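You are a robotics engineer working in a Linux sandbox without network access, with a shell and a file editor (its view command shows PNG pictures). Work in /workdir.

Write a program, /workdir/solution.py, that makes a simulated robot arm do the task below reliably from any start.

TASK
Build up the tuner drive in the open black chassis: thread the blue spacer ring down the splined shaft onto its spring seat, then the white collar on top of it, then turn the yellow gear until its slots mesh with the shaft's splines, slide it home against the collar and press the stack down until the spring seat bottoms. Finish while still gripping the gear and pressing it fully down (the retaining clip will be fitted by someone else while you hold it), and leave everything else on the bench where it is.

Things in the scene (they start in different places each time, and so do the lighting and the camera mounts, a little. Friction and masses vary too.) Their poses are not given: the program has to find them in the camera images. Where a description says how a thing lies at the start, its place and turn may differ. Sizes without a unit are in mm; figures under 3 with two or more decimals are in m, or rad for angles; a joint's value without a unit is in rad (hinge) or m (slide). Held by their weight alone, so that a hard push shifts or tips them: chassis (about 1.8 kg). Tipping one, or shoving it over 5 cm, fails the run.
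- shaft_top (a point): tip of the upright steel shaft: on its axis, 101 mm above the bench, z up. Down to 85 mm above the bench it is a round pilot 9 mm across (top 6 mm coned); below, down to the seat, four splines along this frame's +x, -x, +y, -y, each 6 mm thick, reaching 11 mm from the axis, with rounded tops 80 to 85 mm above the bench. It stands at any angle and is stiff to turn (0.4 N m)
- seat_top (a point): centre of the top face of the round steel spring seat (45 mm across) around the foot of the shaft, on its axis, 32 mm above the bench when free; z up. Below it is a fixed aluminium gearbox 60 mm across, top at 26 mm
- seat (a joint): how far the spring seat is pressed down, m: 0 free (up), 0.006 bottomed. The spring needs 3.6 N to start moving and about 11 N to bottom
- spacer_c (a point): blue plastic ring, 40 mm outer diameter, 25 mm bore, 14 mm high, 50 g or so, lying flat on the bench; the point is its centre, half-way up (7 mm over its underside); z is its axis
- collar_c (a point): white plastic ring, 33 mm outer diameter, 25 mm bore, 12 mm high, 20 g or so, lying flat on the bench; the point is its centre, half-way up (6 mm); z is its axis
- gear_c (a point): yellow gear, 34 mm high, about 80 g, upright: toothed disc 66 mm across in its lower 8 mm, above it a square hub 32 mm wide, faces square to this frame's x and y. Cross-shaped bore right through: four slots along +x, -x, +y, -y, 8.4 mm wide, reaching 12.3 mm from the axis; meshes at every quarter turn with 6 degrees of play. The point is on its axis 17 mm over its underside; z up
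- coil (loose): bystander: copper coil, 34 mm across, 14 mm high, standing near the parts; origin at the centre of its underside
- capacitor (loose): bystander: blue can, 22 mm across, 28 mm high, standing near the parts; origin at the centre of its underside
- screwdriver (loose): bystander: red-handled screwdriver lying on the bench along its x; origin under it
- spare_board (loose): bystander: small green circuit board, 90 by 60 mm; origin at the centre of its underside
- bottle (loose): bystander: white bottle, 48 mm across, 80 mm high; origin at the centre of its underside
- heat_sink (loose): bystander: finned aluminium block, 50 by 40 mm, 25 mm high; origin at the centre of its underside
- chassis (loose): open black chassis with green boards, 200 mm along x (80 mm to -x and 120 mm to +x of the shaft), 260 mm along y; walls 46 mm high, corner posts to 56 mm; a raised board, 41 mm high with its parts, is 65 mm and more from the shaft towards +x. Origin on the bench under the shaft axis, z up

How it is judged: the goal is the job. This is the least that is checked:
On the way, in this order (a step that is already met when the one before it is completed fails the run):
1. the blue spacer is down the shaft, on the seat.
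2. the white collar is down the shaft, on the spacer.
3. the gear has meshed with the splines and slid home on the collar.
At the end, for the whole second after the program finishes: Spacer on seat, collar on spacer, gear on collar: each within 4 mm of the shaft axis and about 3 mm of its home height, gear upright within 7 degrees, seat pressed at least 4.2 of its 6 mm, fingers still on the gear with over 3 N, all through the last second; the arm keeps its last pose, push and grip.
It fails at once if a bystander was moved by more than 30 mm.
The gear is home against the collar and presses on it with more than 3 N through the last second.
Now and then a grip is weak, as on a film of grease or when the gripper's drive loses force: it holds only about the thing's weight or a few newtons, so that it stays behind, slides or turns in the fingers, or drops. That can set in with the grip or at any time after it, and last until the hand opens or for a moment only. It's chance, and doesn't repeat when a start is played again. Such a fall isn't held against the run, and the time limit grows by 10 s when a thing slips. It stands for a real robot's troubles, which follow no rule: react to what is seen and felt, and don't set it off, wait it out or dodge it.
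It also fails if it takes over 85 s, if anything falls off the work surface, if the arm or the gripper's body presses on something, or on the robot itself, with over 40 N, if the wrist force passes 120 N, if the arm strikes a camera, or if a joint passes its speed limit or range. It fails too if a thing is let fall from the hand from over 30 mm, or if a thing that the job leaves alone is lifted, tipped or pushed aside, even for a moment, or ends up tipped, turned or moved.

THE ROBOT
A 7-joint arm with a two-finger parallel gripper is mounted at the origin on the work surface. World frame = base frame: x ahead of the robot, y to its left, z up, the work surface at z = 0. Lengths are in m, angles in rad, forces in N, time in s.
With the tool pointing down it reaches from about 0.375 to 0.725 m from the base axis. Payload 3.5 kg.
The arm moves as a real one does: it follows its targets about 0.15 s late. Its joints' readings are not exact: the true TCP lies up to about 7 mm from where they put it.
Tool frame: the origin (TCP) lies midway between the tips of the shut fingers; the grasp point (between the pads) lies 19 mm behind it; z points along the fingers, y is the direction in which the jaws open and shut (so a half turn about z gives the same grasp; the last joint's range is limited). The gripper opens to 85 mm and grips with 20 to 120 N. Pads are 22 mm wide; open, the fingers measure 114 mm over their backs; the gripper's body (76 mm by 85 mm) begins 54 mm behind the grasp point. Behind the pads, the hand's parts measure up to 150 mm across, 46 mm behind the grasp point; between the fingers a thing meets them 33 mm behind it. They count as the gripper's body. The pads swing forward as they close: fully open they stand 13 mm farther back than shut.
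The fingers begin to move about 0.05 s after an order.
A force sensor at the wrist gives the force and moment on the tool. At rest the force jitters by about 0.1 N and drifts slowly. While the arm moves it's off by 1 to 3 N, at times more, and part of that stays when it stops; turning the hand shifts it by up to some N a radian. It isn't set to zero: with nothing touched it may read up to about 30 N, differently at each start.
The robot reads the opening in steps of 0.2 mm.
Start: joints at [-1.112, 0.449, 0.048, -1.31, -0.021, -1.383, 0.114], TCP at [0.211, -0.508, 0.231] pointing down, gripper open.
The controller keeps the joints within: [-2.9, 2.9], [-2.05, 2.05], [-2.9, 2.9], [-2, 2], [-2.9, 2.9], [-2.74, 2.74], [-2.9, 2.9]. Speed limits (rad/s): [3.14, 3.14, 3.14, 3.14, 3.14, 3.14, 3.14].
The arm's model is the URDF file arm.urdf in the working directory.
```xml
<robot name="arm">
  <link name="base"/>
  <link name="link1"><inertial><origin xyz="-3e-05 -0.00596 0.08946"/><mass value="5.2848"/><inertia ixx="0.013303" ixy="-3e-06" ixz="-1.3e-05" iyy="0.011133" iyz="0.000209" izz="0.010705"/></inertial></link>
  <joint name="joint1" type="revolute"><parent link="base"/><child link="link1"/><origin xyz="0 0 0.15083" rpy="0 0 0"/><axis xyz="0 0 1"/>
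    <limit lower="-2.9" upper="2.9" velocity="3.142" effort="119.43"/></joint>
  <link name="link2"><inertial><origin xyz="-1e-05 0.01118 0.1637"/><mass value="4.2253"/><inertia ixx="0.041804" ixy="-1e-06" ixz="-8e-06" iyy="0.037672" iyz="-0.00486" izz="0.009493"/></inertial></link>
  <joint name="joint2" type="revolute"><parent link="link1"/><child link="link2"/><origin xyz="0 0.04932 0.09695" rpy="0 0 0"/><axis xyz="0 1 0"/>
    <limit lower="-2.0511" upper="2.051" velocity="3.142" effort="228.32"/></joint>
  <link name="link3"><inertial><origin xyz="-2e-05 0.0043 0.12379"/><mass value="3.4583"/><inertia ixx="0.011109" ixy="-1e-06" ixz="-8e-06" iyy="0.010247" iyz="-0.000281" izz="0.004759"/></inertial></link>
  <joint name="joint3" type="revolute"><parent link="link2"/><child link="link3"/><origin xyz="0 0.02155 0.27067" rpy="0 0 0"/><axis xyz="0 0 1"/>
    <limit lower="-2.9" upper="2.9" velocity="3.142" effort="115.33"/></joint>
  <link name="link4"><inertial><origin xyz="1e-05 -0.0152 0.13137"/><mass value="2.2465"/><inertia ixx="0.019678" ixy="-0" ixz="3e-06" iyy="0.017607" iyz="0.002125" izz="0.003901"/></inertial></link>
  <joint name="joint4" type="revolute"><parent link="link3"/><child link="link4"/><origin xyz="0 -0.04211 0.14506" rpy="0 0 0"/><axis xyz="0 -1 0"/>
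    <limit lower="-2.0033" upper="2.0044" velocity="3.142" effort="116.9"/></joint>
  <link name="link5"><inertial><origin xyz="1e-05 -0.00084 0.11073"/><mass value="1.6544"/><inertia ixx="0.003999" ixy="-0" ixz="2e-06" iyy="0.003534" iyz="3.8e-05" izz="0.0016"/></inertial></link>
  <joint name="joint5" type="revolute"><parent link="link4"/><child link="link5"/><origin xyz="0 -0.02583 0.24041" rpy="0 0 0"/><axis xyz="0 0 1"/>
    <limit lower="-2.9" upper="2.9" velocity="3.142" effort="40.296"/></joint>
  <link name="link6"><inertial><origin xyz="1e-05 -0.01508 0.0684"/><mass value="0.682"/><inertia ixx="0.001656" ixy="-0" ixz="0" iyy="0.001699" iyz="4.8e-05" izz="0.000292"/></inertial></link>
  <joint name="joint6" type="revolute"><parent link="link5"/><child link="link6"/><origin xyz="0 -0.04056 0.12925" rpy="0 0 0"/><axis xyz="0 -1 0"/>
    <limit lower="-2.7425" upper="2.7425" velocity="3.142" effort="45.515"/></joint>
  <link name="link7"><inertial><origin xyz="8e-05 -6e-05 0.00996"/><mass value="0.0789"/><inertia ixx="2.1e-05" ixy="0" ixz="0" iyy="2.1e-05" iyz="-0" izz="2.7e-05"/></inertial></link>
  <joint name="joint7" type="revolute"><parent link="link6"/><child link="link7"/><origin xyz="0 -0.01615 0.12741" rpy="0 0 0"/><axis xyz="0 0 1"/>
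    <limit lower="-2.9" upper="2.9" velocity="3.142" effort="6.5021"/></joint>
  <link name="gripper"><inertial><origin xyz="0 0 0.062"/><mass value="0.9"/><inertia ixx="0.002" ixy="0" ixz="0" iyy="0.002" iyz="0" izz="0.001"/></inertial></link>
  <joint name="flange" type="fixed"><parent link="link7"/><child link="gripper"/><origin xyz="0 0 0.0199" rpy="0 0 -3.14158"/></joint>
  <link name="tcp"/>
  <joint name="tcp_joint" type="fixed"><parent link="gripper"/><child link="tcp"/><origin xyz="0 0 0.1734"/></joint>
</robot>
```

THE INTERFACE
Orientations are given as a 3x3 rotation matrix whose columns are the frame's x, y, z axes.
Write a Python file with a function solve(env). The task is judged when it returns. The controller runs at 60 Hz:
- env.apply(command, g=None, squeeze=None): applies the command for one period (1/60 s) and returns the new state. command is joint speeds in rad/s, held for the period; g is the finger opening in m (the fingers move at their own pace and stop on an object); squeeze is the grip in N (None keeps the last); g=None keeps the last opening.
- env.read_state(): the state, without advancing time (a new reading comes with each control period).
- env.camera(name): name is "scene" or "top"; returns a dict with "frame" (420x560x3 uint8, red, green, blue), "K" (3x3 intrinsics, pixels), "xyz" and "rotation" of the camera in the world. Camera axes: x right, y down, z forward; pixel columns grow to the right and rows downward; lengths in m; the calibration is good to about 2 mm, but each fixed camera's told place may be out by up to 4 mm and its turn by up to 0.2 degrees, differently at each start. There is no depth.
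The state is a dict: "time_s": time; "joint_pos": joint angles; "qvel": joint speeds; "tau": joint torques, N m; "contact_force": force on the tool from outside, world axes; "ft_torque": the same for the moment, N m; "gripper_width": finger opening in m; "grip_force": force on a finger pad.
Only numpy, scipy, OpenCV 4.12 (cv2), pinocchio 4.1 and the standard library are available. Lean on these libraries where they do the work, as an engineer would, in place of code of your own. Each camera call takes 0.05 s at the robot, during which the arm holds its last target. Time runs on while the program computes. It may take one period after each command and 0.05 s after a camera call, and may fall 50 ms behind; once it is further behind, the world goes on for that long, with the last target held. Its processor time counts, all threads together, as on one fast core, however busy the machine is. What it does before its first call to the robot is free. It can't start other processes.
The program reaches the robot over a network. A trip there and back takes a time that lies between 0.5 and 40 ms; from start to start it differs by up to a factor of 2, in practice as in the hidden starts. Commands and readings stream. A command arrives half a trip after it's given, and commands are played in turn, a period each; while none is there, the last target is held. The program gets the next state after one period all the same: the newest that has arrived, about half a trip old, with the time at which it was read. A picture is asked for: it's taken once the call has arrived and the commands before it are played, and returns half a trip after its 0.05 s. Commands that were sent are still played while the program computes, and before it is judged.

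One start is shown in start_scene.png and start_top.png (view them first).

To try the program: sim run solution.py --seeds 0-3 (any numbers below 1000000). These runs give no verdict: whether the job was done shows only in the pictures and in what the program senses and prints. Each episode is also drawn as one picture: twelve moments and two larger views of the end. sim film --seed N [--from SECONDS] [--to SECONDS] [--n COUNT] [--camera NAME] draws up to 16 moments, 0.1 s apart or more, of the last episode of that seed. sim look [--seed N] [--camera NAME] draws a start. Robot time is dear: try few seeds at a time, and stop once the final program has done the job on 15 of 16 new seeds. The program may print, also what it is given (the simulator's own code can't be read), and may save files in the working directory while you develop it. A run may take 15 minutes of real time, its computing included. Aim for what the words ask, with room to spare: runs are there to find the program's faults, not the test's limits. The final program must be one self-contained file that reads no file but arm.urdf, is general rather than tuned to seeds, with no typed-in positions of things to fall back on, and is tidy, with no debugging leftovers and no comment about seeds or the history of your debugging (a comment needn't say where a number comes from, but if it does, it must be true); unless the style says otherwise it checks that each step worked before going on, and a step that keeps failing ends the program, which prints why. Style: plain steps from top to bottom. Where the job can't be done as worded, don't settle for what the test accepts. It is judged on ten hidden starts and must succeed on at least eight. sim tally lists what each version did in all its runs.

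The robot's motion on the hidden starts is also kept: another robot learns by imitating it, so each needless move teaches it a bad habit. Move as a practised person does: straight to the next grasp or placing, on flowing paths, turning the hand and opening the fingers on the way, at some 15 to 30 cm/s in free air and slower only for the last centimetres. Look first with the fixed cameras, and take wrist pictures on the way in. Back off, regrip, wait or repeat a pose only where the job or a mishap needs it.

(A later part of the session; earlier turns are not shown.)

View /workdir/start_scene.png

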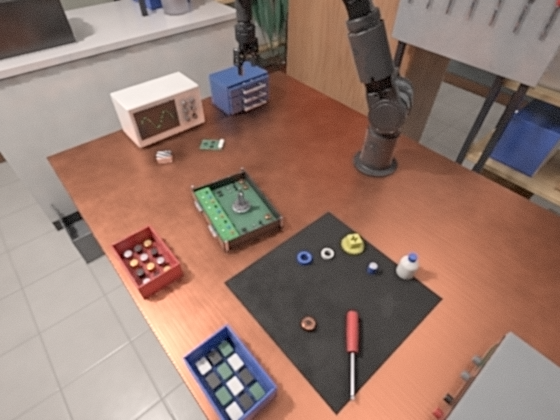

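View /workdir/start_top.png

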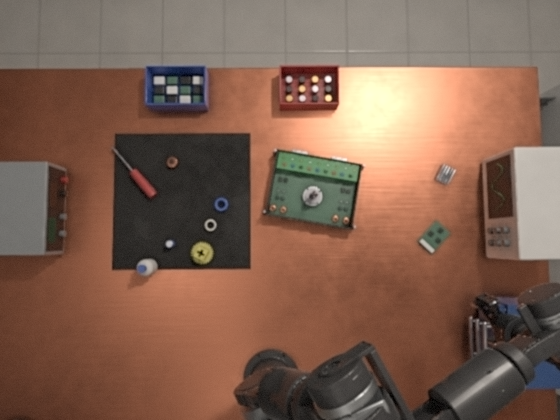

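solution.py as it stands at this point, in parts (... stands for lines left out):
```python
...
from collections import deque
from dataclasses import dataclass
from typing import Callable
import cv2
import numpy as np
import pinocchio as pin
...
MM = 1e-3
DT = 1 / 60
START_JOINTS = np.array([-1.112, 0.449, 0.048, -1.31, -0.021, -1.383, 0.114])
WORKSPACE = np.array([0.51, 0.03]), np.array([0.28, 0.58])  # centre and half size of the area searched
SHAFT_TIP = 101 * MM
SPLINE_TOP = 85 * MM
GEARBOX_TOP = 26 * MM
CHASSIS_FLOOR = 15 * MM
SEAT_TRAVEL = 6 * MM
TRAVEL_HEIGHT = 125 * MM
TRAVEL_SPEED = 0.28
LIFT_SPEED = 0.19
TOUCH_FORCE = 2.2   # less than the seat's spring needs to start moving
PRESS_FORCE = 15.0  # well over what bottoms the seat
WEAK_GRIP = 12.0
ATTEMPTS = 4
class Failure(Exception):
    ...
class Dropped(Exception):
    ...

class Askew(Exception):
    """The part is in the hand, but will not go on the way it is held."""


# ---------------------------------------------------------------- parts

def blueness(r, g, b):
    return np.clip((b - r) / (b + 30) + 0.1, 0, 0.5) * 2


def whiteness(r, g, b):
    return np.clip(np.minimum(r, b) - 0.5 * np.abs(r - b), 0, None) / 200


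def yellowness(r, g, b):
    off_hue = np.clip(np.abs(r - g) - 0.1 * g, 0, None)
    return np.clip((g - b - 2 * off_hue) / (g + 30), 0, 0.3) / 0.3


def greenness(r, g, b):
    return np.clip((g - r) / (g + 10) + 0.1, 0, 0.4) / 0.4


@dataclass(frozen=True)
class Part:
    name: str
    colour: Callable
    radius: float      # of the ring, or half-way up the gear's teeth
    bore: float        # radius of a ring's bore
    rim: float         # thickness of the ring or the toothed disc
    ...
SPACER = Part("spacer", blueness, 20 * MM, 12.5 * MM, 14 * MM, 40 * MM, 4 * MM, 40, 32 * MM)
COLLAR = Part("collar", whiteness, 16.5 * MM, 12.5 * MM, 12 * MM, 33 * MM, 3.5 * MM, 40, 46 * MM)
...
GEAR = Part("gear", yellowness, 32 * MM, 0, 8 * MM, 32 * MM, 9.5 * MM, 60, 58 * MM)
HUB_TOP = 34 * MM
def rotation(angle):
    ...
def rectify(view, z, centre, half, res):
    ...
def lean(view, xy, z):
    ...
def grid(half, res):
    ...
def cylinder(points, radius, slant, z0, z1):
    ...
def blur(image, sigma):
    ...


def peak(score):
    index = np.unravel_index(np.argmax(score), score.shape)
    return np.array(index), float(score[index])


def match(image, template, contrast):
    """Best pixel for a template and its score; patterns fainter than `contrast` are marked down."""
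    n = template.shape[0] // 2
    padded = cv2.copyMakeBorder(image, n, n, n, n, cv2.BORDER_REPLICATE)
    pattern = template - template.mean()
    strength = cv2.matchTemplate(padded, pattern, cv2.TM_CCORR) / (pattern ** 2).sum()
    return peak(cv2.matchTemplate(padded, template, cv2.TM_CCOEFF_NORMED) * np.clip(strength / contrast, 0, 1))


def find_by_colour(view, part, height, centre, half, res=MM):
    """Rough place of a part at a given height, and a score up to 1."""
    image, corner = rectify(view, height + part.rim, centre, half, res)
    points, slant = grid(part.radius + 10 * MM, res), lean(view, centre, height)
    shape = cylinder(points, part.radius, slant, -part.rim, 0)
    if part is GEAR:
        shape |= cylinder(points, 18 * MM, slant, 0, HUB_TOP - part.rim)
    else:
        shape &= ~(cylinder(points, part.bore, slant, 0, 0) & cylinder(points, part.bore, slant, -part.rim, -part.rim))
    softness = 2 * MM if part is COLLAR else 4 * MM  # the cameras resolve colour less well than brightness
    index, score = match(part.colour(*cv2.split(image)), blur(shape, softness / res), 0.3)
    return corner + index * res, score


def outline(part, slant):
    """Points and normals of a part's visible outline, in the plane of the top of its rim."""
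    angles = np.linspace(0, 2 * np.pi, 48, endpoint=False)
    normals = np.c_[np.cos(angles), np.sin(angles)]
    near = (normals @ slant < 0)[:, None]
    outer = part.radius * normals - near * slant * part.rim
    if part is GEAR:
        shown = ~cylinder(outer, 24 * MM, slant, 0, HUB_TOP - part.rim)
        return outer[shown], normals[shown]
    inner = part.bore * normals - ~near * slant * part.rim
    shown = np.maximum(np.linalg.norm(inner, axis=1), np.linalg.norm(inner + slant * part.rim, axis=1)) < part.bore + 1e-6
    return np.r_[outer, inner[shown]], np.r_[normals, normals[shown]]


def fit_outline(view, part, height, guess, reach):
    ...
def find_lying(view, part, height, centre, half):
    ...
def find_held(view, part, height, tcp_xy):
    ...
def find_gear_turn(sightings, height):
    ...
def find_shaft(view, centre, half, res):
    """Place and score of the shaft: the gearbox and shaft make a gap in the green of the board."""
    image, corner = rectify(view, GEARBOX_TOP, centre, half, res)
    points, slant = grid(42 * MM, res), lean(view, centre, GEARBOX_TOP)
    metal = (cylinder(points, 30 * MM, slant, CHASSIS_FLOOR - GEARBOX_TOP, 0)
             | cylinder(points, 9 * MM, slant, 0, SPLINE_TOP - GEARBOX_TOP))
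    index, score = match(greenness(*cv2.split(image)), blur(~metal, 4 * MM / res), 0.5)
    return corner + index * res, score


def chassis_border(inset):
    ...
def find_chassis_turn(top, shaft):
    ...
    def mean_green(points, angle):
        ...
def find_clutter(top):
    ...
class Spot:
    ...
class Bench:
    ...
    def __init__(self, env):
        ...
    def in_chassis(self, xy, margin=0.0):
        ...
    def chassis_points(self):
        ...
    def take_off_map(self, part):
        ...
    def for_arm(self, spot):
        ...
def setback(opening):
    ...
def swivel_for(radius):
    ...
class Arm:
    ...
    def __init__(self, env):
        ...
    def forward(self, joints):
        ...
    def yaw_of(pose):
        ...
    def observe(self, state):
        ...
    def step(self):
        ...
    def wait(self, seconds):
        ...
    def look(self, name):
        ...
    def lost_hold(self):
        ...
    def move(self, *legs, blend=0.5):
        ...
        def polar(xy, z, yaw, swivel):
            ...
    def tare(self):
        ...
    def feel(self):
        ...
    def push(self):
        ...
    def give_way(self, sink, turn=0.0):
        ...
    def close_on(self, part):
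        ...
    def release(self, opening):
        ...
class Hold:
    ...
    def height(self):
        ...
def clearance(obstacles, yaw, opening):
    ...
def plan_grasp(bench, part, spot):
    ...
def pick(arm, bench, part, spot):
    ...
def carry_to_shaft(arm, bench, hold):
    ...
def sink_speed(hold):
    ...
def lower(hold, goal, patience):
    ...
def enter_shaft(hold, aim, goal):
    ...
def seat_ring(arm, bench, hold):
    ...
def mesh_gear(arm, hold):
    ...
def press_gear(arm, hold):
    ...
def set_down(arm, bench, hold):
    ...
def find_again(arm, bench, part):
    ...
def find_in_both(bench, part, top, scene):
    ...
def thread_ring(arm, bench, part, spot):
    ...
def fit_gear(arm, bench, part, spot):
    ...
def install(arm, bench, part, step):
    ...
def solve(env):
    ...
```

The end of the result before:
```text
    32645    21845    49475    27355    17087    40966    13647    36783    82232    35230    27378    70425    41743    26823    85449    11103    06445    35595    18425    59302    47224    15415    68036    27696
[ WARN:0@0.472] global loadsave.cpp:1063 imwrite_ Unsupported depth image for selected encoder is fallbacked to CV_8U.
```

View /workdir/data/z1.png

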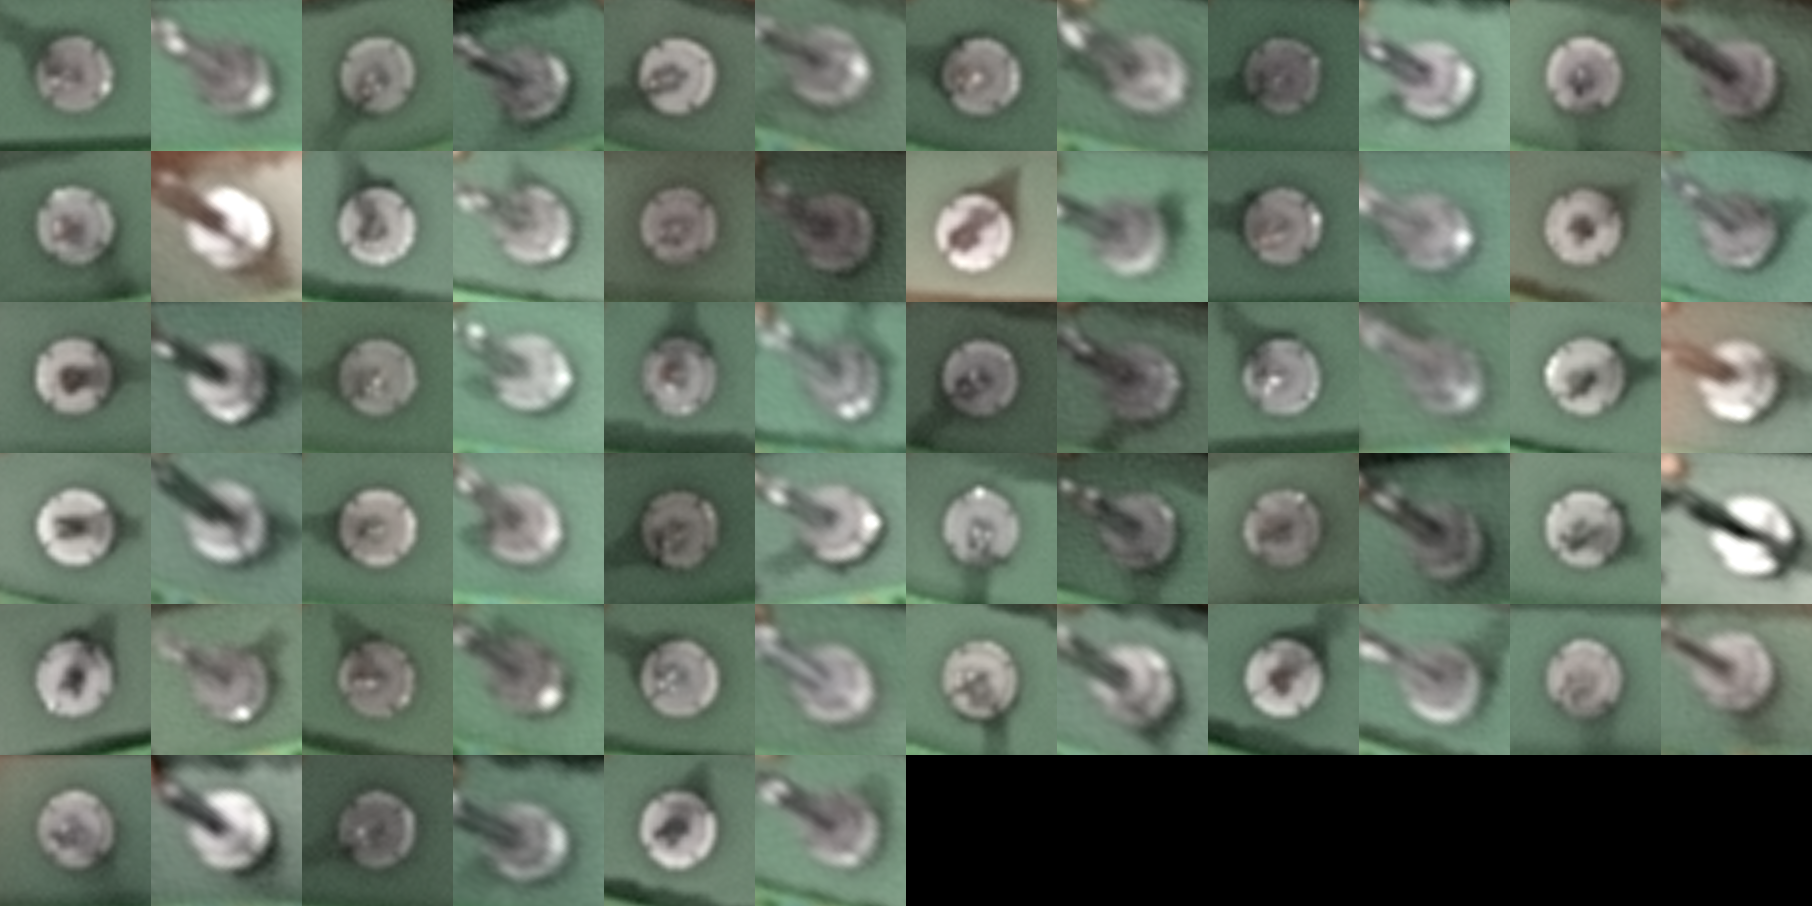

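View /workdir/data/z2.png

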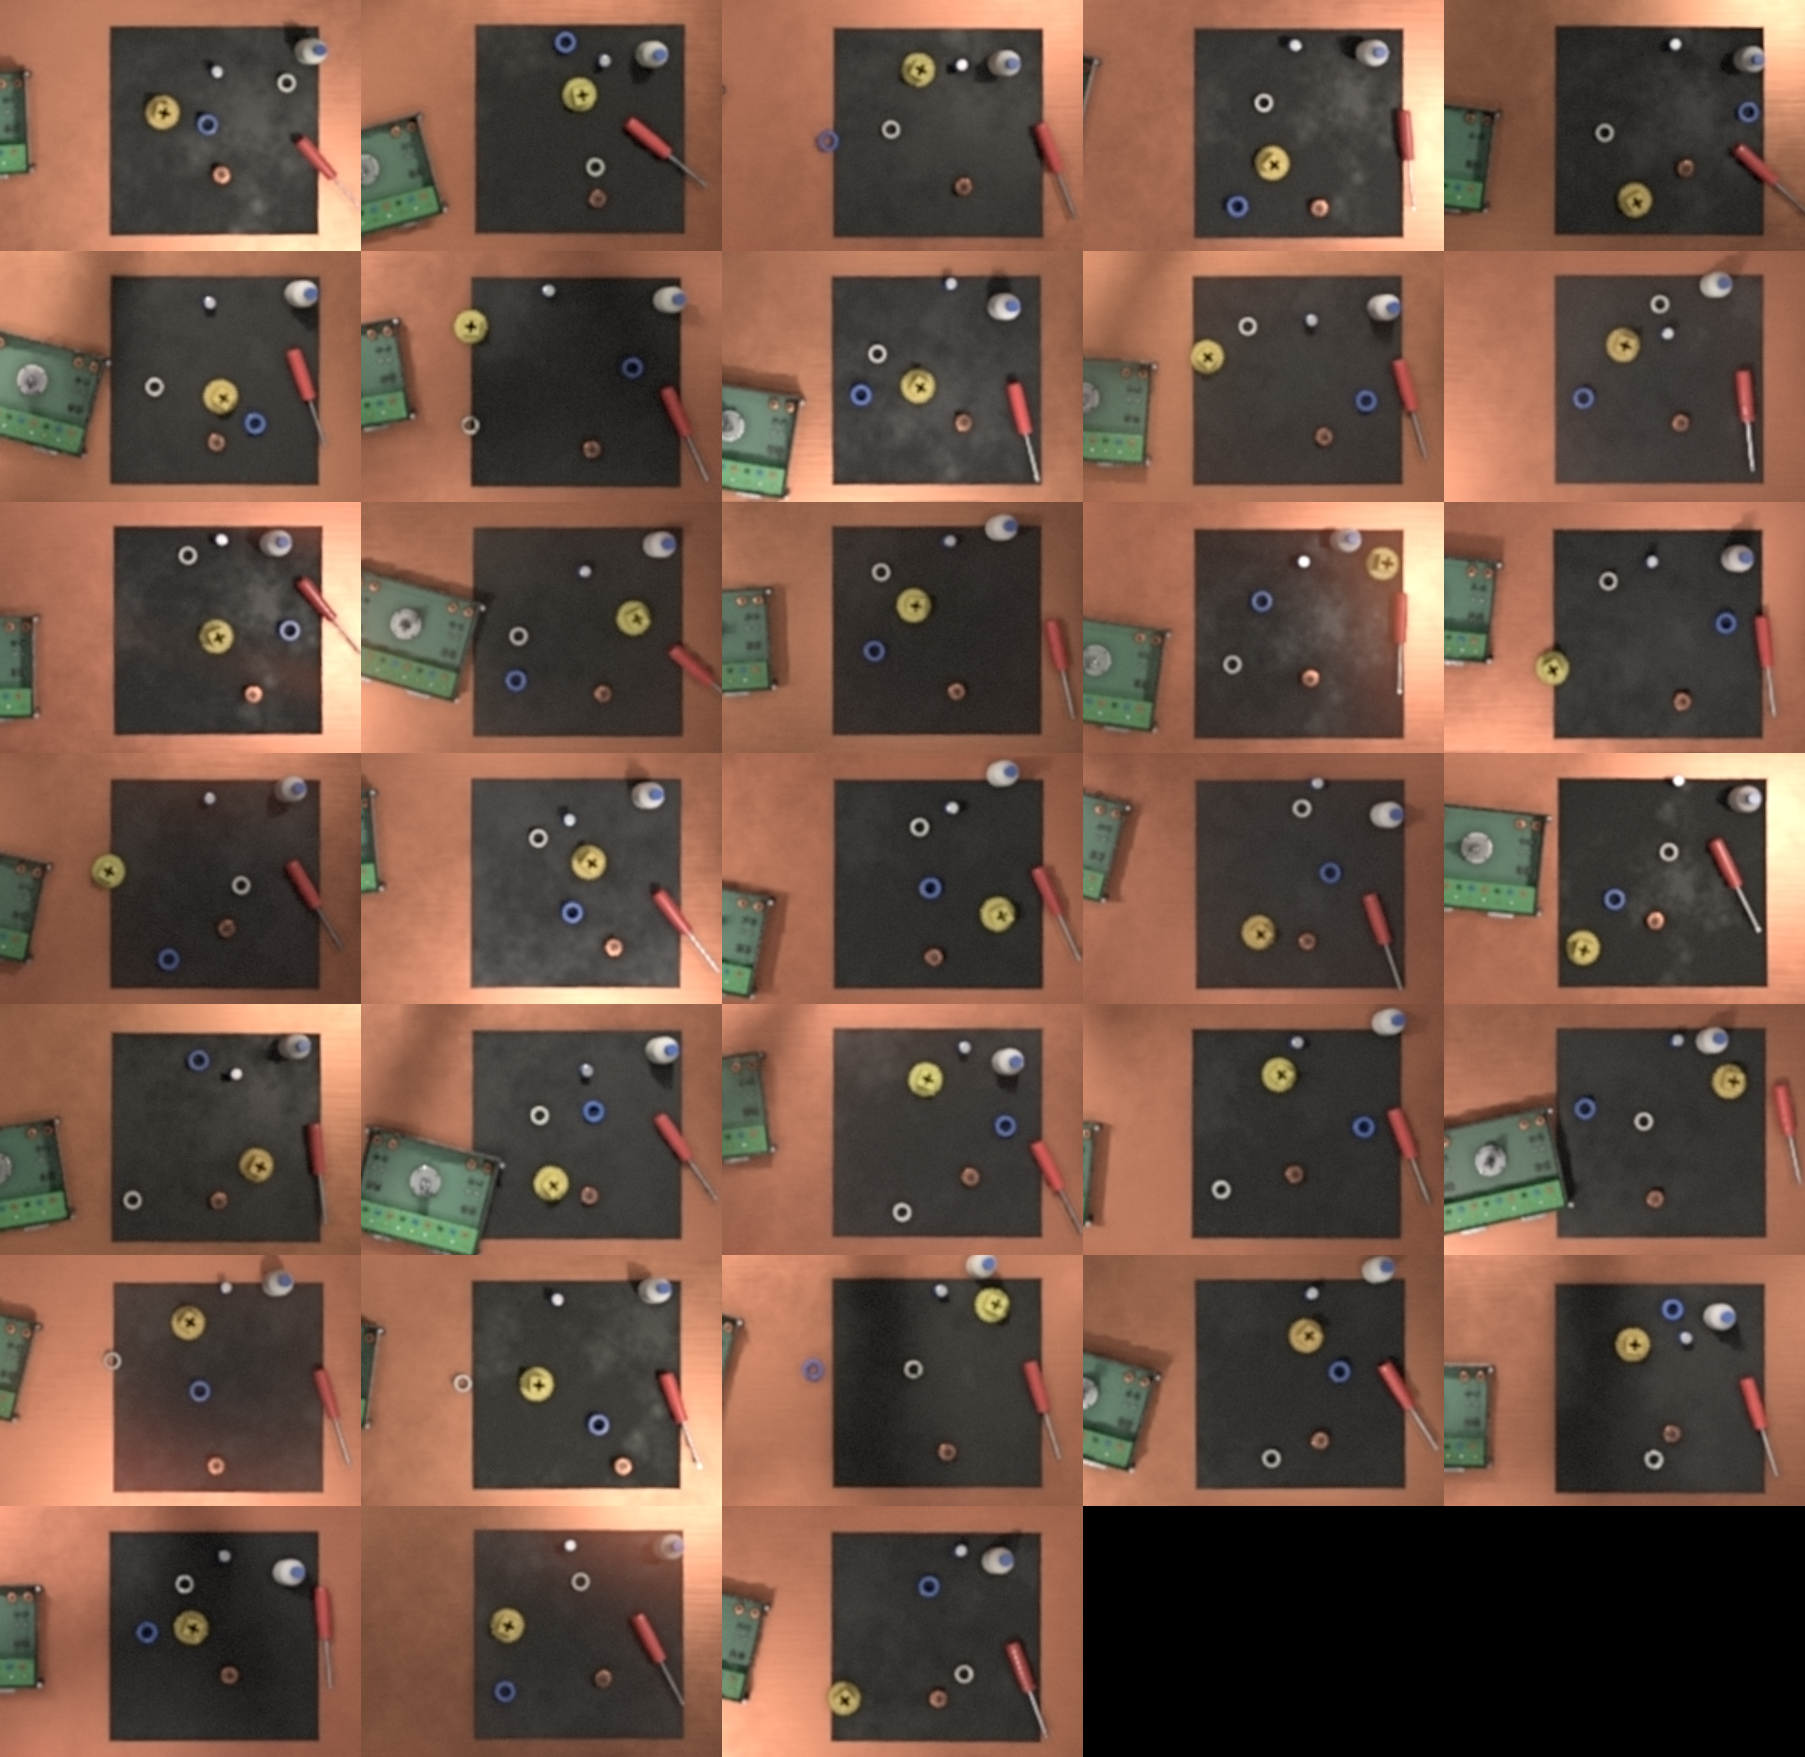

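```bash
cd /workdir; cat > dev/off2.py <<'E'
import sys,pickle,glob,time;sys.path.insert(0,'.')
import solution as s
from solution import *
np.set_printoptions(precision=1,suppress=True,linewidth=200)
def mapof(view,part):
    box={}
    old=s.peak
    def pk(sc): box['m']=sc.copy(); return old(sc)
    s.peak=pk; find_by_colour(view,part,0,*WORKSPACE,.002); s.peak=old
    return box['m']
def gb_edge(view,guess,reach):
    a=np.linspace(0,2*np.pi,48,endpoint=False); n=np.c_[np.cos(a),np.sin(a)]; sl=lean(view,guess,.026)
    ok=~cylinder(n*.03,.014,sl,0,.06)
    old=s.outline; s.outline=lambda p,sl:(n[ok]*.03,n[ok])
    r=fit_outline(view,SPACER,.012,guess,reach); s.outline=old; return r
G=[lambda r,g,b:np.clip((g-r)/(g+10)+.1,0,.4)/.4,lambda r,g,b:np.clip((g-.5*(r+b))/(g+10)+.05,0,.25)/.25,lambda r,g,b:np.clip((g-.35*r-.65*b)/(g+10)+.05,0,.25)/.25]
R=[]
for f in sorted(glob.glob('data/g*.pkl')):
    d=pickle.load(open(f,'rb')); T,S=d['top'][0],d['scene'][0]; out=f[8:13]; D=[]
    for p in (SPACER,COLLAR,GEAR):
        a,b=mapof(T,p),mapof(S,p); c=a+cv2.dilate(b,np.ones((15,15))); i,q=peak(c)
        def rest(m): m=m.copy(); cv2.circle(m,(int(i[1]),int(i[0])),20,0,-1); return m.max()
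        out+=' | T%.2f/%.2f S%.2f/%.2f sum %.2f'%(a[tuple(i)],rest(a),q-a[tuple(i)],rest(b),q-rest(c))
        xy=WORKSPACE[0]-WORKSPACE[1]+i*.002; xt=find_lying(T,p,0,xy,.01)[0]; D.append(find_lying(S,p,0,xt,.02)[0]-xt)
    m=np.median(D,0); out+=' dev %.1f'%(np.abs(D-m).max()*1e3); print(out); row=[]; o='      '
    for g in G:
        s.greenness=g; r,q=find_shaft(T,*WORKSPACE,.002); a,qa=find_shaft(T,r,.055,.0005); b,qb=find_shaft(S,r,.06,.0005)
        o+=' %.2f %.2f %s'%(qa,qb,(b-a-m)*1e3); row+=list((b-a-m)*1e3)
    s.greenness=G[1]; r,q=find_shaft(T,*WORKSPACE,.002);a,qa=find_shaft(T,r,.055,.0005)
    ea=gb_edge(T,a,.005); eb=gb_edge(S,ea+m,.007); print(o,'edge',(ea-a)*1e3,(eb-ea-m)*1e3); R.append(row+list((eb-ea-m)*1e3)); s.greenness=G[0]
print(np.median(R,0),np.std(R,0))
E
python dev/off2.py
```

```text
30013 | T0.81/0.56 S0.87/0.64 sum 0.56 | T0.92/0.53 S0.92/0.51 sum 0.94 | T0.81/0.47 S0.86/0.70 sum 0.51 dev 3.5
       0.99 0.95 [ 0.  -1.5] 0.99 0.95 [-0.5 -2. ] 0.99 0.95 [-0.5 -2. ] edge [-0.5  0.5] [5.  4.5]
8971. | T0.75/0.63 S0.86/0.61 sum 0.37 | T0.93/0.64 S0.87/0.53 sum 0.89 | T0.80/0.36 S0.87/0.33 sum 0.97 dev 2.5
       0.89 0.91 [-0.5  0.5] 0.99 0.95 [0.  0.5] 0.99 0.95 [0.  0.5] edge [-0.5  0.5] [4.5 7. ]
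33490 | T0.68/0.48 S0.86/0.62 sum 0.69 | T0.94/0.60 S0.94/0.63 sum 0.70 | T0.89/0.23 S0.90/0.50 sum 0.94 dev 1.5
       0.81 0.73 [2. 0.] 0.99 0.96 [ 2.5 -0.5] 0.99 0.93 [ 2.5 -0.5] edge [0.5 0.5] [5.5 5.5]
2516. | T0.73/0.57 S0.87/0.64 sum 0.52 | T0.93/0.58 S0.97/0.62 sum 0.84 | T0.90/0.61 S0.94/0.64 sum 0.74 dev 3.5
       0.99 0.84 [3.  4.5] 0.99 0.96 [3. 4.] 0.99 0.96 [3. 4.] edge [0.5 1. ] [4.5 7. ]
13798 | T0.79/0.58 S0.87/0.68 sum 0.56 | T0.94/0.47 S0.96/0.59 sum 1.00 | T0.88/0.29 S0.93/0.54 sum 0.99 dev 1.5
       0.99 0.88 [ 1.  -5.5] 0.98 0.95 [ 1.  -5.5] 0.98 0.95 [ 1.  -5.5] edge [-0.5  0. ] [6. 2.]
75536 | T0.73/0.56 S0.91/0.38 sum 0.83 | T0.92/0.52 S0.92/0.60 sum 0.73 | T0.90/0.35 S0.94/0.61 sum 1.13 dev 2.0
       0.99 0.83 [ 2.5 -1.5] 0.99 0.95 [ 1.5 -2. ] 0.99 0.95 [ 1.  -2.5] edge [0.  0.5] [5. 2.]
01640 | T0.75/0.56 S0.88/0.47 sum 1.00 | T0.49/0.87 S0.57/0.59 sum 0.09 | T0.94/0.26 S0.01/0.63 sum 0.17 dev 53.5
       0.97 0.20 [18.  40.5] 0.99 0.25 [ 1. 18.] 0.99 0.35 [-3.5 15.5] edge [-0.5  1. ] [ 7. -7.]
17785 | T0.75/0.52 S0.88/0.56 sum 0.70 | T0.94/0.49 S0.94/0.58 sum 0.81 | T0.90/0.37 S0.94/0.63 sum 0.86 dev 1.5
       0.89 0.73 [-3. -3.] 0.99 0.91 [-2.5 -2.5] 0.99 0.83 [-2.5 -2.5] edge [-1.   0.5] [1. 3.]
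32250 | T0.80/0.44 S0.91/0.64 sum 0.94 | T0.94/0.51 S0.90/0.44 sum 0.93 | T0.97/0.75 S0.96/0.55 sum 1.00 dev 2.5
       0.77 0.92 [-1.5 -2. ] 0.99 0.96 [-1. -2.] 0.99 0.96 [-0.5 -2. ] edge [0. 1.] [4.  4.5]
06445 | T0.84/0.48 S0.87/0.66 sum 0.67 | T0.94/0.47 S0.88/0.58 sum 0.80 | T0.93/0.73 S0.88/0.64 sum 0.86 dev 1.0
       0.43 0.81 [ 5.  -5.5] 0.77 0.92 [ 0.5 -3. ] 0.80 0.92 [-0.5 -2.5] edge [0.5 0. ] [3. 5.]
11103 | T0.78/0.65 S0.90/0.77 sum 0.65 | T0.93/0.81 S0.96/0.56 sum 0.90 | T0.93/0.62 S0.91/0.50 sum 1.09 dev 4.0
       0.99 0.97 [-1.5 -3. ] 0.99 0.97 [-1.5 -2.5] 0.99 0.97 [-1. -2.] edge [-1.  1.] [3.5 4. ]
13647 | T0.79/0.46 S0.87/0.64 sum 0.63 | T0.94/0.46 S0.92/0.59 sum 0.84 | T0.88/0.79 S0.88/0.49 sum 0.82 dev 1.0
       0.67 0.90 [1. 0.] 0.93 0.95 [-0.5  0. ] 0.88 0.95 [-0.5  0.5] edge [ 0.  -0.5] [3. 7.]
15415 | T0.80/0.47 S0.84/0.72 sum 0.66 | T0.96/0.47 S0.90/0.58 sum 0.85 | T0.90/0.39 S0.88/0.61 sum 0.77 dev 1.5
       0.97 0.67 [-0.5 -3.5] 0.99 0.81 [ 0.  -2.5] 0.99 0.72 [ 0.5 -2.5] edge [0. 1.] [4.  2.5]
17087 | T0.82/0.36 S0.86/0.67 sum 0.93 | T0.92/0.72 S0.94/0.57 sum 0.80 | T0.31/0.46 S0.87/0.63 sum 0.26 dev 2.5
       0.94 0.74 [-1.  0.] 0.99 0.93 [-0.5  0.5] 0.99 0.86 [-0.5  0. ] edge [-0.5  1. ] [4. 4.]
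18425 | T0.75/0.60 S0.86/0.69 sum 0.42 | T0.94/0.43 S0.91/0.59 sum 0.85 | T0.96/0.43 S0.95/0.63 sum 0.85 dev 1.5
       0.98 0.76 [-0.   1.5] 0.99 0.94 [0.5 1.5] 0.99 0.93 [0.5 2. ] edge [-0.5  1. ] [4.5 6.5]
21845 | T0.80/0.38 S0.93/0.53 sum 1.14 | T0.92/0.57 S0.88/0.52 sum 0.90 | T0.97/0.41 S0.97/0.54 sum 1.22 dev 1.0
       0.86 0.77 [ 1.5 -0.5] 0.99 0.96 [2.5 0. ] 0.99 0.96 [ 1.5 -0.5] edge [0.5 1. ] [5.5 5.5]
26823 | T0.72/0.62 S0.90/0.70 sum 0.30 | T0.94/0.65 S0.94/0.58 sum 0.78 | T0.90/0.54 S0.94/0.69 sum 0.72 dev 2.5
       0.96 0.77 [-2.  0.] 0.99 0.94 [-1.   0.5] 0.99 0.95 [-0.5  1. ] edge [0. 1.] [4. 7.]
27355 | T0.72/0.48 S0.85/0.66 sum 0.43 | T0.94/0.46 S0.92/0.59 sum 0.86 | T0.82/0.48 S0.91/0.65 sum 0.73 dev 3.0
       0.83 0.08 [-4.5  2.5] 0.98 0.32 [-1.5 -2.5] 0.94 0.37 [-1.5 -3.5] edge [-0.5  1. ] [4.5 5. ]
27378 | T0.80/0.48 S0.86/0.58 sum 0.94 | T0.94/0.46 S0.91/0.59 sum 0.91 | T0.94/0.44 S0.74/0.66 sum 0.88 dev 2.0
       0.77 0.44 [-1. -2.] 0.96 0.54 [ 0.  -1.5] 0.88 0.50 [ 0.  -1.5] edge [0.  0.5] [3. 3.]
27696 | T0.76/0.61 S0.85/0.75 sum 0.58 | T0.92/0.71 S0.95/0.59 sum 0.96 | T0.89/0.59 S0.91/0.63 sum 0.81 dev 3.0
       0.99 0.95 [-1.5 -0.5] 0.99 0.97 [-2.  0.] 0.98 0.97 [-2.  -0.5] edge [0.  0.5] [1.5 3.5]
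32645 | T0.81/0.40 S0.86/0.69 sum 0.71 | T0.93/0.60 S0.93/0.57 sum 0.89 | T0.67/0.57 S0.90/0.56 sum 0.65 dev 1.0
       0.99 0.76 [1.5 1. ] 0.99 0.95 [1. 0.] 0.99 0.87 [1. 0.] edge [-0.5  0.5] [5.5 6. ]
35230 | T0.78/0.67 S0.92/0.45 sum 0.64 | T0.94/0.43 S0.91/0.45 sum 0.99 | T0.80/0.37 S0.93/0.45 sum 0.91 dev 1.5
       0.86 0.86 [-0.5  0. ] 0.99 0.96 [-1.  0.] 0.99 0.96 [-1.  0.] edge [-0.5  0.5] [3.  5.5]
35595 | T0.75/0.43 S0.81/0.65 sum 0.60 | T0.93/0.45 S0.87/0.75 sum 0.65 | T0.82/0.72 S0.84/0.65 sum 0.72 dev 4.0
       0.83 0.80 [ 0.5 -2.5] 0.99 0.95 [ 1. -2.] 0.99 0.91 [ 1.  -1.5] edge [-0.5  0.5] [5.5 4.5]
36783 | T0.74/0.68 S0.87/0.60 sum 0.33 | T0.94/0.52 S0.89/0.61 sum 0.82 | T0.81/0.44 S0.85/0.71 sum 0.54 dev 1.5
       0.80 0.12 [-1.   2.5] 0.98 0.18 [-0.5  2. ] 0.96 0.17 [-1.  2.] edge [0. 1.] [3. 7.]
40966 | T0.78/0.60 S0.86/0.53 sum 0.51 | T0.94/0.53 S0.93/0.70 sum 0.63 | T0.91/0.35 S0.92/0.76 sum 0.80 dev 4.0
       0.74 0.74 [-1.5  1. ] 0.99 0.97 [-1.   1.5] 0.99 0.97 [-1.  1.] edge [-1.   0.5] [3.  6.5]
41743 | T0.86/0.48 S0.87/0.56 sum 0.95 | T0.85/0.68 S0.93/0.52 sum 0.81 | T0.95/0.61 S0.93/0.74 sum 0.63 dev 1.0
       0.99 0.95 [0.5 0.5] 0.99 0.95 [0.5 0.5] 0.99 0.95 [0.5 0. ] edge [0.  0.5] [4.5 5.5]
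47224 | T0.74/0.52 S0.89/0.66 sum 0.54 | T0.91/0.79 S0.96/0.55 sum 0.87 | T0.83/0.49 S0.89/0.61 sum 0.69 dev 4.5
       0.96 0.83 [-1.5 -0.5] 0.99 0.97 [-1.5 -1. ] 0.99 0.97 [-2.  -1.5] edge [0.  0.5] [1. 4.]
49475 | T0.54/0.80 S0.57/0.46 sum 0.14 | T0.91/0.73 S0.86/0.68 sum 0.68 | T0.75/0.37 S0.87/0.82 sum 0.80 dev 5.0
       0.96 0.61 [-0.5  0. ] 0.99 0.74 [0. 0.] 0.99 0.66 [0. 0.] edge [-0.5  1. ] [5. 7.]
59302 | T0.72/0.60 S0.88/0.57 sum 0.46 | T0.95/0.51 S0.86/0.60 sum 0.77 | T0.80/0.51 S0.83/0.53 sum 0.60 dev 4.0
       0.98 0.90 [-2.5  1. ] 0.99 0.97 [-2.5  1. ] 0.99 0.97 [-2.5  1. ] edge [-0.5  0.5] [2. 7.]
68036 | T0.76/0.63 S0.80/0.41 sum 0.84 | T0.92/0.48 S0.92/0.85 sum 0.61 | T0.91/0.27 S0.41/0.75 sum 0.57 dev 2.5
       0.99 0.70 [4.  0.5] 0.99 0.91 [ 3. -1.] 0.99 0.84 [ 3. -1.] edge [-1.   0.5] [7.  3.5]
70425 | T0.74/0.52 S0.80/0.66 sum 0.40 | T0.93/0.42 S0.89/0.62 sum 0.87 | T0.91/0.40 S0.92/0.54 sum 0.90 dev 4.5
       0.76 0.53 [-2.5 -3. ] 0.97 0.73 [-2.5 -3. ] 0.98 0.69 [-2.5 -3.5] edge [0.  1.5] [2.5 3. ]
82232 | T0.80/0.46 S0.84/0.65 sum 0.76 | T0.95/0.44 S0.93/0.58 sum 0.95 | T0.95/0.52 S0.88/0.41 sum 1.08 dev 2.0
       0.89 0.70 [ 0.5 -1. ] 0.99 0.93 [ 1. -1.] 0.99 0.88 [ 1. -2.] edge [0.5 1. ] [4. 5.]
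85449 | T0.74/0.60 S0.86/0.64 sum 0.36 | T0.94/0.50 S0.88/0.62 sum 0.70 | T0.91/0.46 S0.95/0.60 sum 0.85 dev 3.0
       0.91 0.89 [-0.5 -0.5] 0.99 0.96 [ 0. -1.] 0.99 0.96 [ 0. -1.] edge [-0.5  0.5] [5.5 6. ]
[-0.5  0.   0.  -0.5 -0.5 -0.5  4.   5. ] [3.7 7.4 1.5 3.7 1.5 3.3 1.5 2.6]
```

```bash
cd /workdir; python - <<'E'
s=open('solution.py').read()
a=s.index("def blueness"); b=s.index("@dataclass(frozen=True)")
s=s[:a]+'''def blueness(r, g, b):
    return (b - g) / 40


def whiteness(r, g, b):
    return (np.minimum(r, b) - 0.25 * np.abs(r - b)) / 120


def yellowness(r, g, b):
    return (g - 0.35 * r - 0.65 * b - np.clip(g - r - 8, 0, None)) / 40


def greenness(r, g, b):
    return np.clip((g - (r + b) / 2) / (g + 10) + 0.05, 0, 0.25) / 0.25


'''+s[b:]
a=s.index("def match("); b=s.index("def outline(")
s=s[:a]+'''def match(image, template, contrast):
    """How well a template fits at each pixel, up to 1; patterns fainter than `contrast` are marked down."""
    n = template.shape[0] // 2
    padded = cv2.copyMakeBorder(image, n, n, n, n, cv2.BORDER_REPLICATE)
    pattern = template - template.mean()
    strength = cv2.matchTemplate(padded, pattern, cv2.TM_CCORR) / (pattern ** 2).sum()
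    return cv2.matchTemplate(padded, template, cv2.TM_CCOEFF_NORMED) * np.clip(strength / contrast, 0, 1)


def likeness(view, part, height, centre, half, res):
    """A map of how much each place looks like the part at a given height, and the place of its first pixel."""
    image, corner = rectify(view, height + part.rim, centre, half, res)
    # Keeping only patches no larger than the part removes glare and the edge of the mat.
    size = 2 * round({SPACER: 32, COLLAR: 20, GEAR: 42}[part] * MM / res) + 1
    colour = cv2.morphologyEx(blur(part.colour(*cv2.split(image)), MM / res), cv2.MORPH_TOPHAT, np.ones((size, size)))
    points, slant = grid(part.radius + 10 * MM, res), lean(view, centre, height)
    shape = cylinder(points, part.radius, slant, -part.rim, 0)
    if part is GEAR:
        shape |= cylinder(points, 18 * MM, slant, 0, HUB_TOP - part.rim)
    else:
        shape &= ~(cylinder(points, part.bore, slant, 0, 0) & cylinder(points, part.bore, slant, -part.rim, -part.rim))
    softness = 2.5 * MM if part is COLLAR else 5 * MM  # the cameras resolve colour less well than brightness
    return match(colour, blur(shape, softness / res), 1.0), corner


def find_by_colour(view, part, height, centre, half, res=MM):
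    """Rough place of a part at a given height, and its score."""
    scores, corner = likeness(view, part, height, centre, half, res)
    index, score = peak(scores)
    return corner + index * res, score


'''+s[b:]
s=s.replace("index, score = match(greenness(*cv2.split(image)), blur(~metal, 4 * MM / res), 0.5)","index, score = peak(match(greenness(*cv2.split(image)), blur(~metal, 4 * MM / res), 0.4))")
open('solution.py','w').write(s)
E
cat > dev/off2.py <<'E'
import sys,pickle,glob,time;sys.path.insert(0,'.')
import solution as s
from solution import *
np.set_printoptions(precision=1,suppress=True,linewidth=200)
DD=[]
for f in sorted(glob.glob('data/g*.pkl')):
    d=pickle.load(open(f,'rb')); T,S=d['top'][0],d['scene'][0]; out=f[8:13]; D=[]
    sh,_=find_shaft(T,*WORKSPACE,.002); B=Bench.__new__(Bench); B.shaft=sh; B.chassis_turn=find_chassis_turn(T,sh); out+=' %4.0f'%((np.degrees(B.chassis_turn)+180)%360-180)
    for p in (SPACER,COLLAR,GEAR):
        (a,c0),(b,_)=[likeness(v,p,0,*WORKSPACE,.002) for v in (T,S)]
        P=c0+np.stack(np.indices(a.shape),-1)*.002; m=B.in_chassis(P,.01); a[m]=0;b[m]=0
        c=a+cv2.dilate(b,np.ones((15,15))); i,q=peak(c)
        def rest(m): m=m.copy(); cv2.circle(m,(int(i[1]),int(i[0])),20,0,-1); return m.max()
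        out+=' | T%.2f/%.2f S%.2f/%.2f sum %.2f'%(a[tuple(i)],rest(a),q-a[tuple(i)],rest(b),q-rest(c))
        xy=c0+i*.002; xt=find_lying(T,p,0,xy,.01)[0]; D.append(find_lying(S,p,0,xt,.02)[0]-xt)
    m=np.median(D,0); out+=' dev %.1f'%(np.abs(D-m).max()*1e3); print(out); DD.append((np.array(D)-D[1])*1e3)
print(np.mean(DD,0),np.std(DD,0))
E
python dev/off2.py
```

```text
30013    2 | T0.95/0.38 S0.96/0.58 sum 1.29 | T0.95/0.52 S0.93/0.29 sum 1.12 | T0.59/0.22 S0.80/0.24 sum 1.03 dev 0.5
8971.   16 | T0.96/0.36 S0.93/0.43 sum 1.37 | T0.96/0.50 S0.88/0.41 sum 1.04 | T0.84/0.14 S0.81/0.24 sum 1.28 dev 1.0
33490  -18 | T0.96/0.55 S0.95/0.52 sum 1.06 | T0.96/0.38 S0.95/0.47 sum 1.30 | T0.74/0.13 S0.86/0.21 sum 0.86 dev 1.0
2516.  -14 | T0.95/0.47 S0.97/0.59 sum 1.19 | T0.96/0.52 S0.97/0.46 sum 1.23 | T0.70/0.38 S0.87/0.15 sum 1.09 dev 1.0
13798   -8 | T0.95/0.31 S0.94/0.63 sum 0.99 | T0.96/0.42 S0.96/0.42 sum 1.31 | T0.57/0.29 S0.82/0.56 sum 0.55 dev 2.0
75536  -14 | T0.95/0.57 S0.93/0.64 sum 1.14 | T0.95/0.43 S0.86/0.31 sum 1.14 | T0.75/0.11 S0.53/0.16 sum 1.04 dev 2.0
01640   10 | T0.95/0.39 S0.79/0.45 sum 1.05 | T0.86/0.33 S0.08/0.41 sum 0.29 | T0.84/0.16 S0.17/0.18 sum 0.72 dev 16.0
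17785  -10 | T0.96/0.47 S0.96/0.60 sum 1.18 | T0.96/0.40 S0.95/0.40 sum 1.31 | T0.78/0.14 S0.97/0.30 sum 1.41 dev 1.5
32250   -4 | T0.96/0.44 S0.86/0.22 sum 1.25 | T0.96/0.29 S0.71/0.39 sum 1.07 | T0.78/0.40 S0.61/0.26 sum 0.74 dev 0.5
06445   -6 | T0.96/0.40 S0.96/0.64 sum 1.27 | T0.96/0.42 S0.89/0.40 sum 1.15 | T0.57/0.23 S0.65/0.23 sum 0.89 dev 1.0
11103    0 | T0.87/0.45 S0.95/0.65 sum 1.17 | T0.95/0.87 S0.97/0.46 sum 0.82 | T0.64/0.41 S0.94/0.41 sum 1.05 dev 1.0
13647  -16 | T0.96/0.53 S0.96/0.63 sum 1.29 | T0.96/0.34 S0.93/0.43 sum 1.22 | T0.77/0.21 S0.89/0.18 sum 1.31 dev 1.0
15415    4 | T0.96/0.83 S0.96/0.62 sum 0.65 | T0.98/0.36 S0.80/0.34 sum 1.15 | T0.75/0.13 S0.72/0.17 sum 1.26 dev 0.5
17087   -8 | T0.96/0.40 S0.96/0.67 sum 1.22 | T0.95/0.50 S0.95/0.42 sum 1.17 | T0.55/0.14 S0.85/0.21 sum 0.94 dev 1.0
18425   -6 | T0.95/0.49 S0.94/0.59 sum 1.14 | T0.96/0.33 S0.92/0.37 sum 1.29 | T0.82/0.27 S0.98/0.55 sum 0.99 dev 0.5
21845  -12 | T0.96/0.40 S0.95/0.67 sum 1.24 | T0.95/0.26 S0.83/0.35 sum 1.31 | T0.73/0.08 S0.83/0.15 sum 1.25 dev 1.0
26823    4 | T0.95/0.44 S0.96/0.66 sum 1.18 | T0.97/0.59 S0.95/0.28 sum 1.15 | T0.73/0.27 S0.85/0.23 sum 1.19 dev 1.0
27355  -12 | T0.95/0.69 S0.95/0.59 sum 0.86 | T0.97/0.42 S0.88/0.33 sum 1.22 | T0.82/0.12 S0.75/0.18 sum 1.31 dev 1.5
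27378  -14 | T0.96/0.45 S0.94/0.41 sum 1.40 | T0.96/0.37 S0.83/0.41 sum 1.30 | T0.56/0.08 S0.50/0.16 sum 0.78 dev 1.0
27696   -6 | T0.96/0.46 S0.96/0.62 sum 1.04 | T0.94/0.54 S0.95/0.42 sum 1.08 | T0.76/0.16 S0.95/0.27 sum 0.99 dev 2.0
32645   10 | T0.96/0.38 S0.95/0.66 sum 1.19 | T0.96/0.47 S0.92/0.38 sum 1.34 | T0.49/0.14 S0.72/0.22 sum 0.78 dev 1.0
35230  -14 | T0.95/0.49 S0.94/0.48 sum 1.35 | T0.96/0.33 S0.82/0.36 sum 1.23 | T0.91/0.09 S0.68/0.16 sum 1.33 dev 1.0
35595    6 | T0.95/0.40 S0.79/0.61 sum 0.85 | T0.96/0.40 S0.90/0.72 sum 0.75 | T0.98/0.24 S0.80/0.12 sum 1.42 dev 1.0
36783   -6 | T0.95/0.58 S0.93/0.62 sum 0.86 | T0.96/0.39 S0.90/0.46 sum 1.23 | T0.86/0.33 S0.73/0.37 sum 0.89 dev 1.5
40966   12 | T0.96/0.66 S0.94/0.65 sum 0.99 | T0.96/0.41 S0.94/0.42 sum 1.20 | T0.66/0.16 S0.72/0.28 sum 1.04 dev 1.0
41743  -14 | T0.96/0.40 S0.97/0.66 sum 1.21 | T0.60/0.45 S0.87/0.35 sum 0.81 | T0.56/0.19 S0.74/0.18 sum 0.71 dev 1.5
47224   -8 | T0.95/0.43 S0.97/0.65 sum 1.16 | T0.93/0.86 S0.93/0.34 sum 0.69 | T0.79/0.16 S0.99/0.22 sum 1.41 dev 1.0
49475  -16 | T0.96/0.50 S0.93/0.57 sum 1.26 | T0.94/0.38 S0.76/0.56 sum 0.90 | T0.98/0.15 S0.79/0.19 sum 1.45 dev 1.5
59302  -16 | T0.96/0.65 S0.93/0.62 sum 1.04 | T0.98/0.46 S0.89/0.35 sum 1.17 | T0.54/0.37 S0.59/0.53 sum 0.22 dev 1.5
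68036    0 | T0.96/0.40 S0.94/0.39 sum 1.20 | T0.95/0.37 S0.93/0.76 sum 0.75 | T0.64/0.17 S0.45/0.22 sum 0.73 dev 2.5
70425    2 | T0.95/0.39 S0.72/0.47 sum 1.06 | T0.96/0.36 S0.83/0.45 sum 1.03 | T0.54/0.18 S0.54/0.22 sum 0.68 dev 1.0
82232   -6 | T0.96/0.31 S0.95/0.60 sum 1.22 | T0.97/0.27 S0.94/0.46 sum 1.37 | T0.62/0.15 S0.80/0.17 sum 1.03 dev 0.5
85449  -14 | T0.96/0.63 S0.94/0.59 sum 0.88 | T0.96/0.36 S0.90/0.36 sum 1.30 | T0.65/0.15 S0.80/0.22 sum 1.14 dev 1.0
[[-0.1 -0.2]
 [ 0.   0. ]
 [ 0.5  1. ]] [[0.9 0.9]
 [0.  0. ]
 [1.2 3.1]]
```

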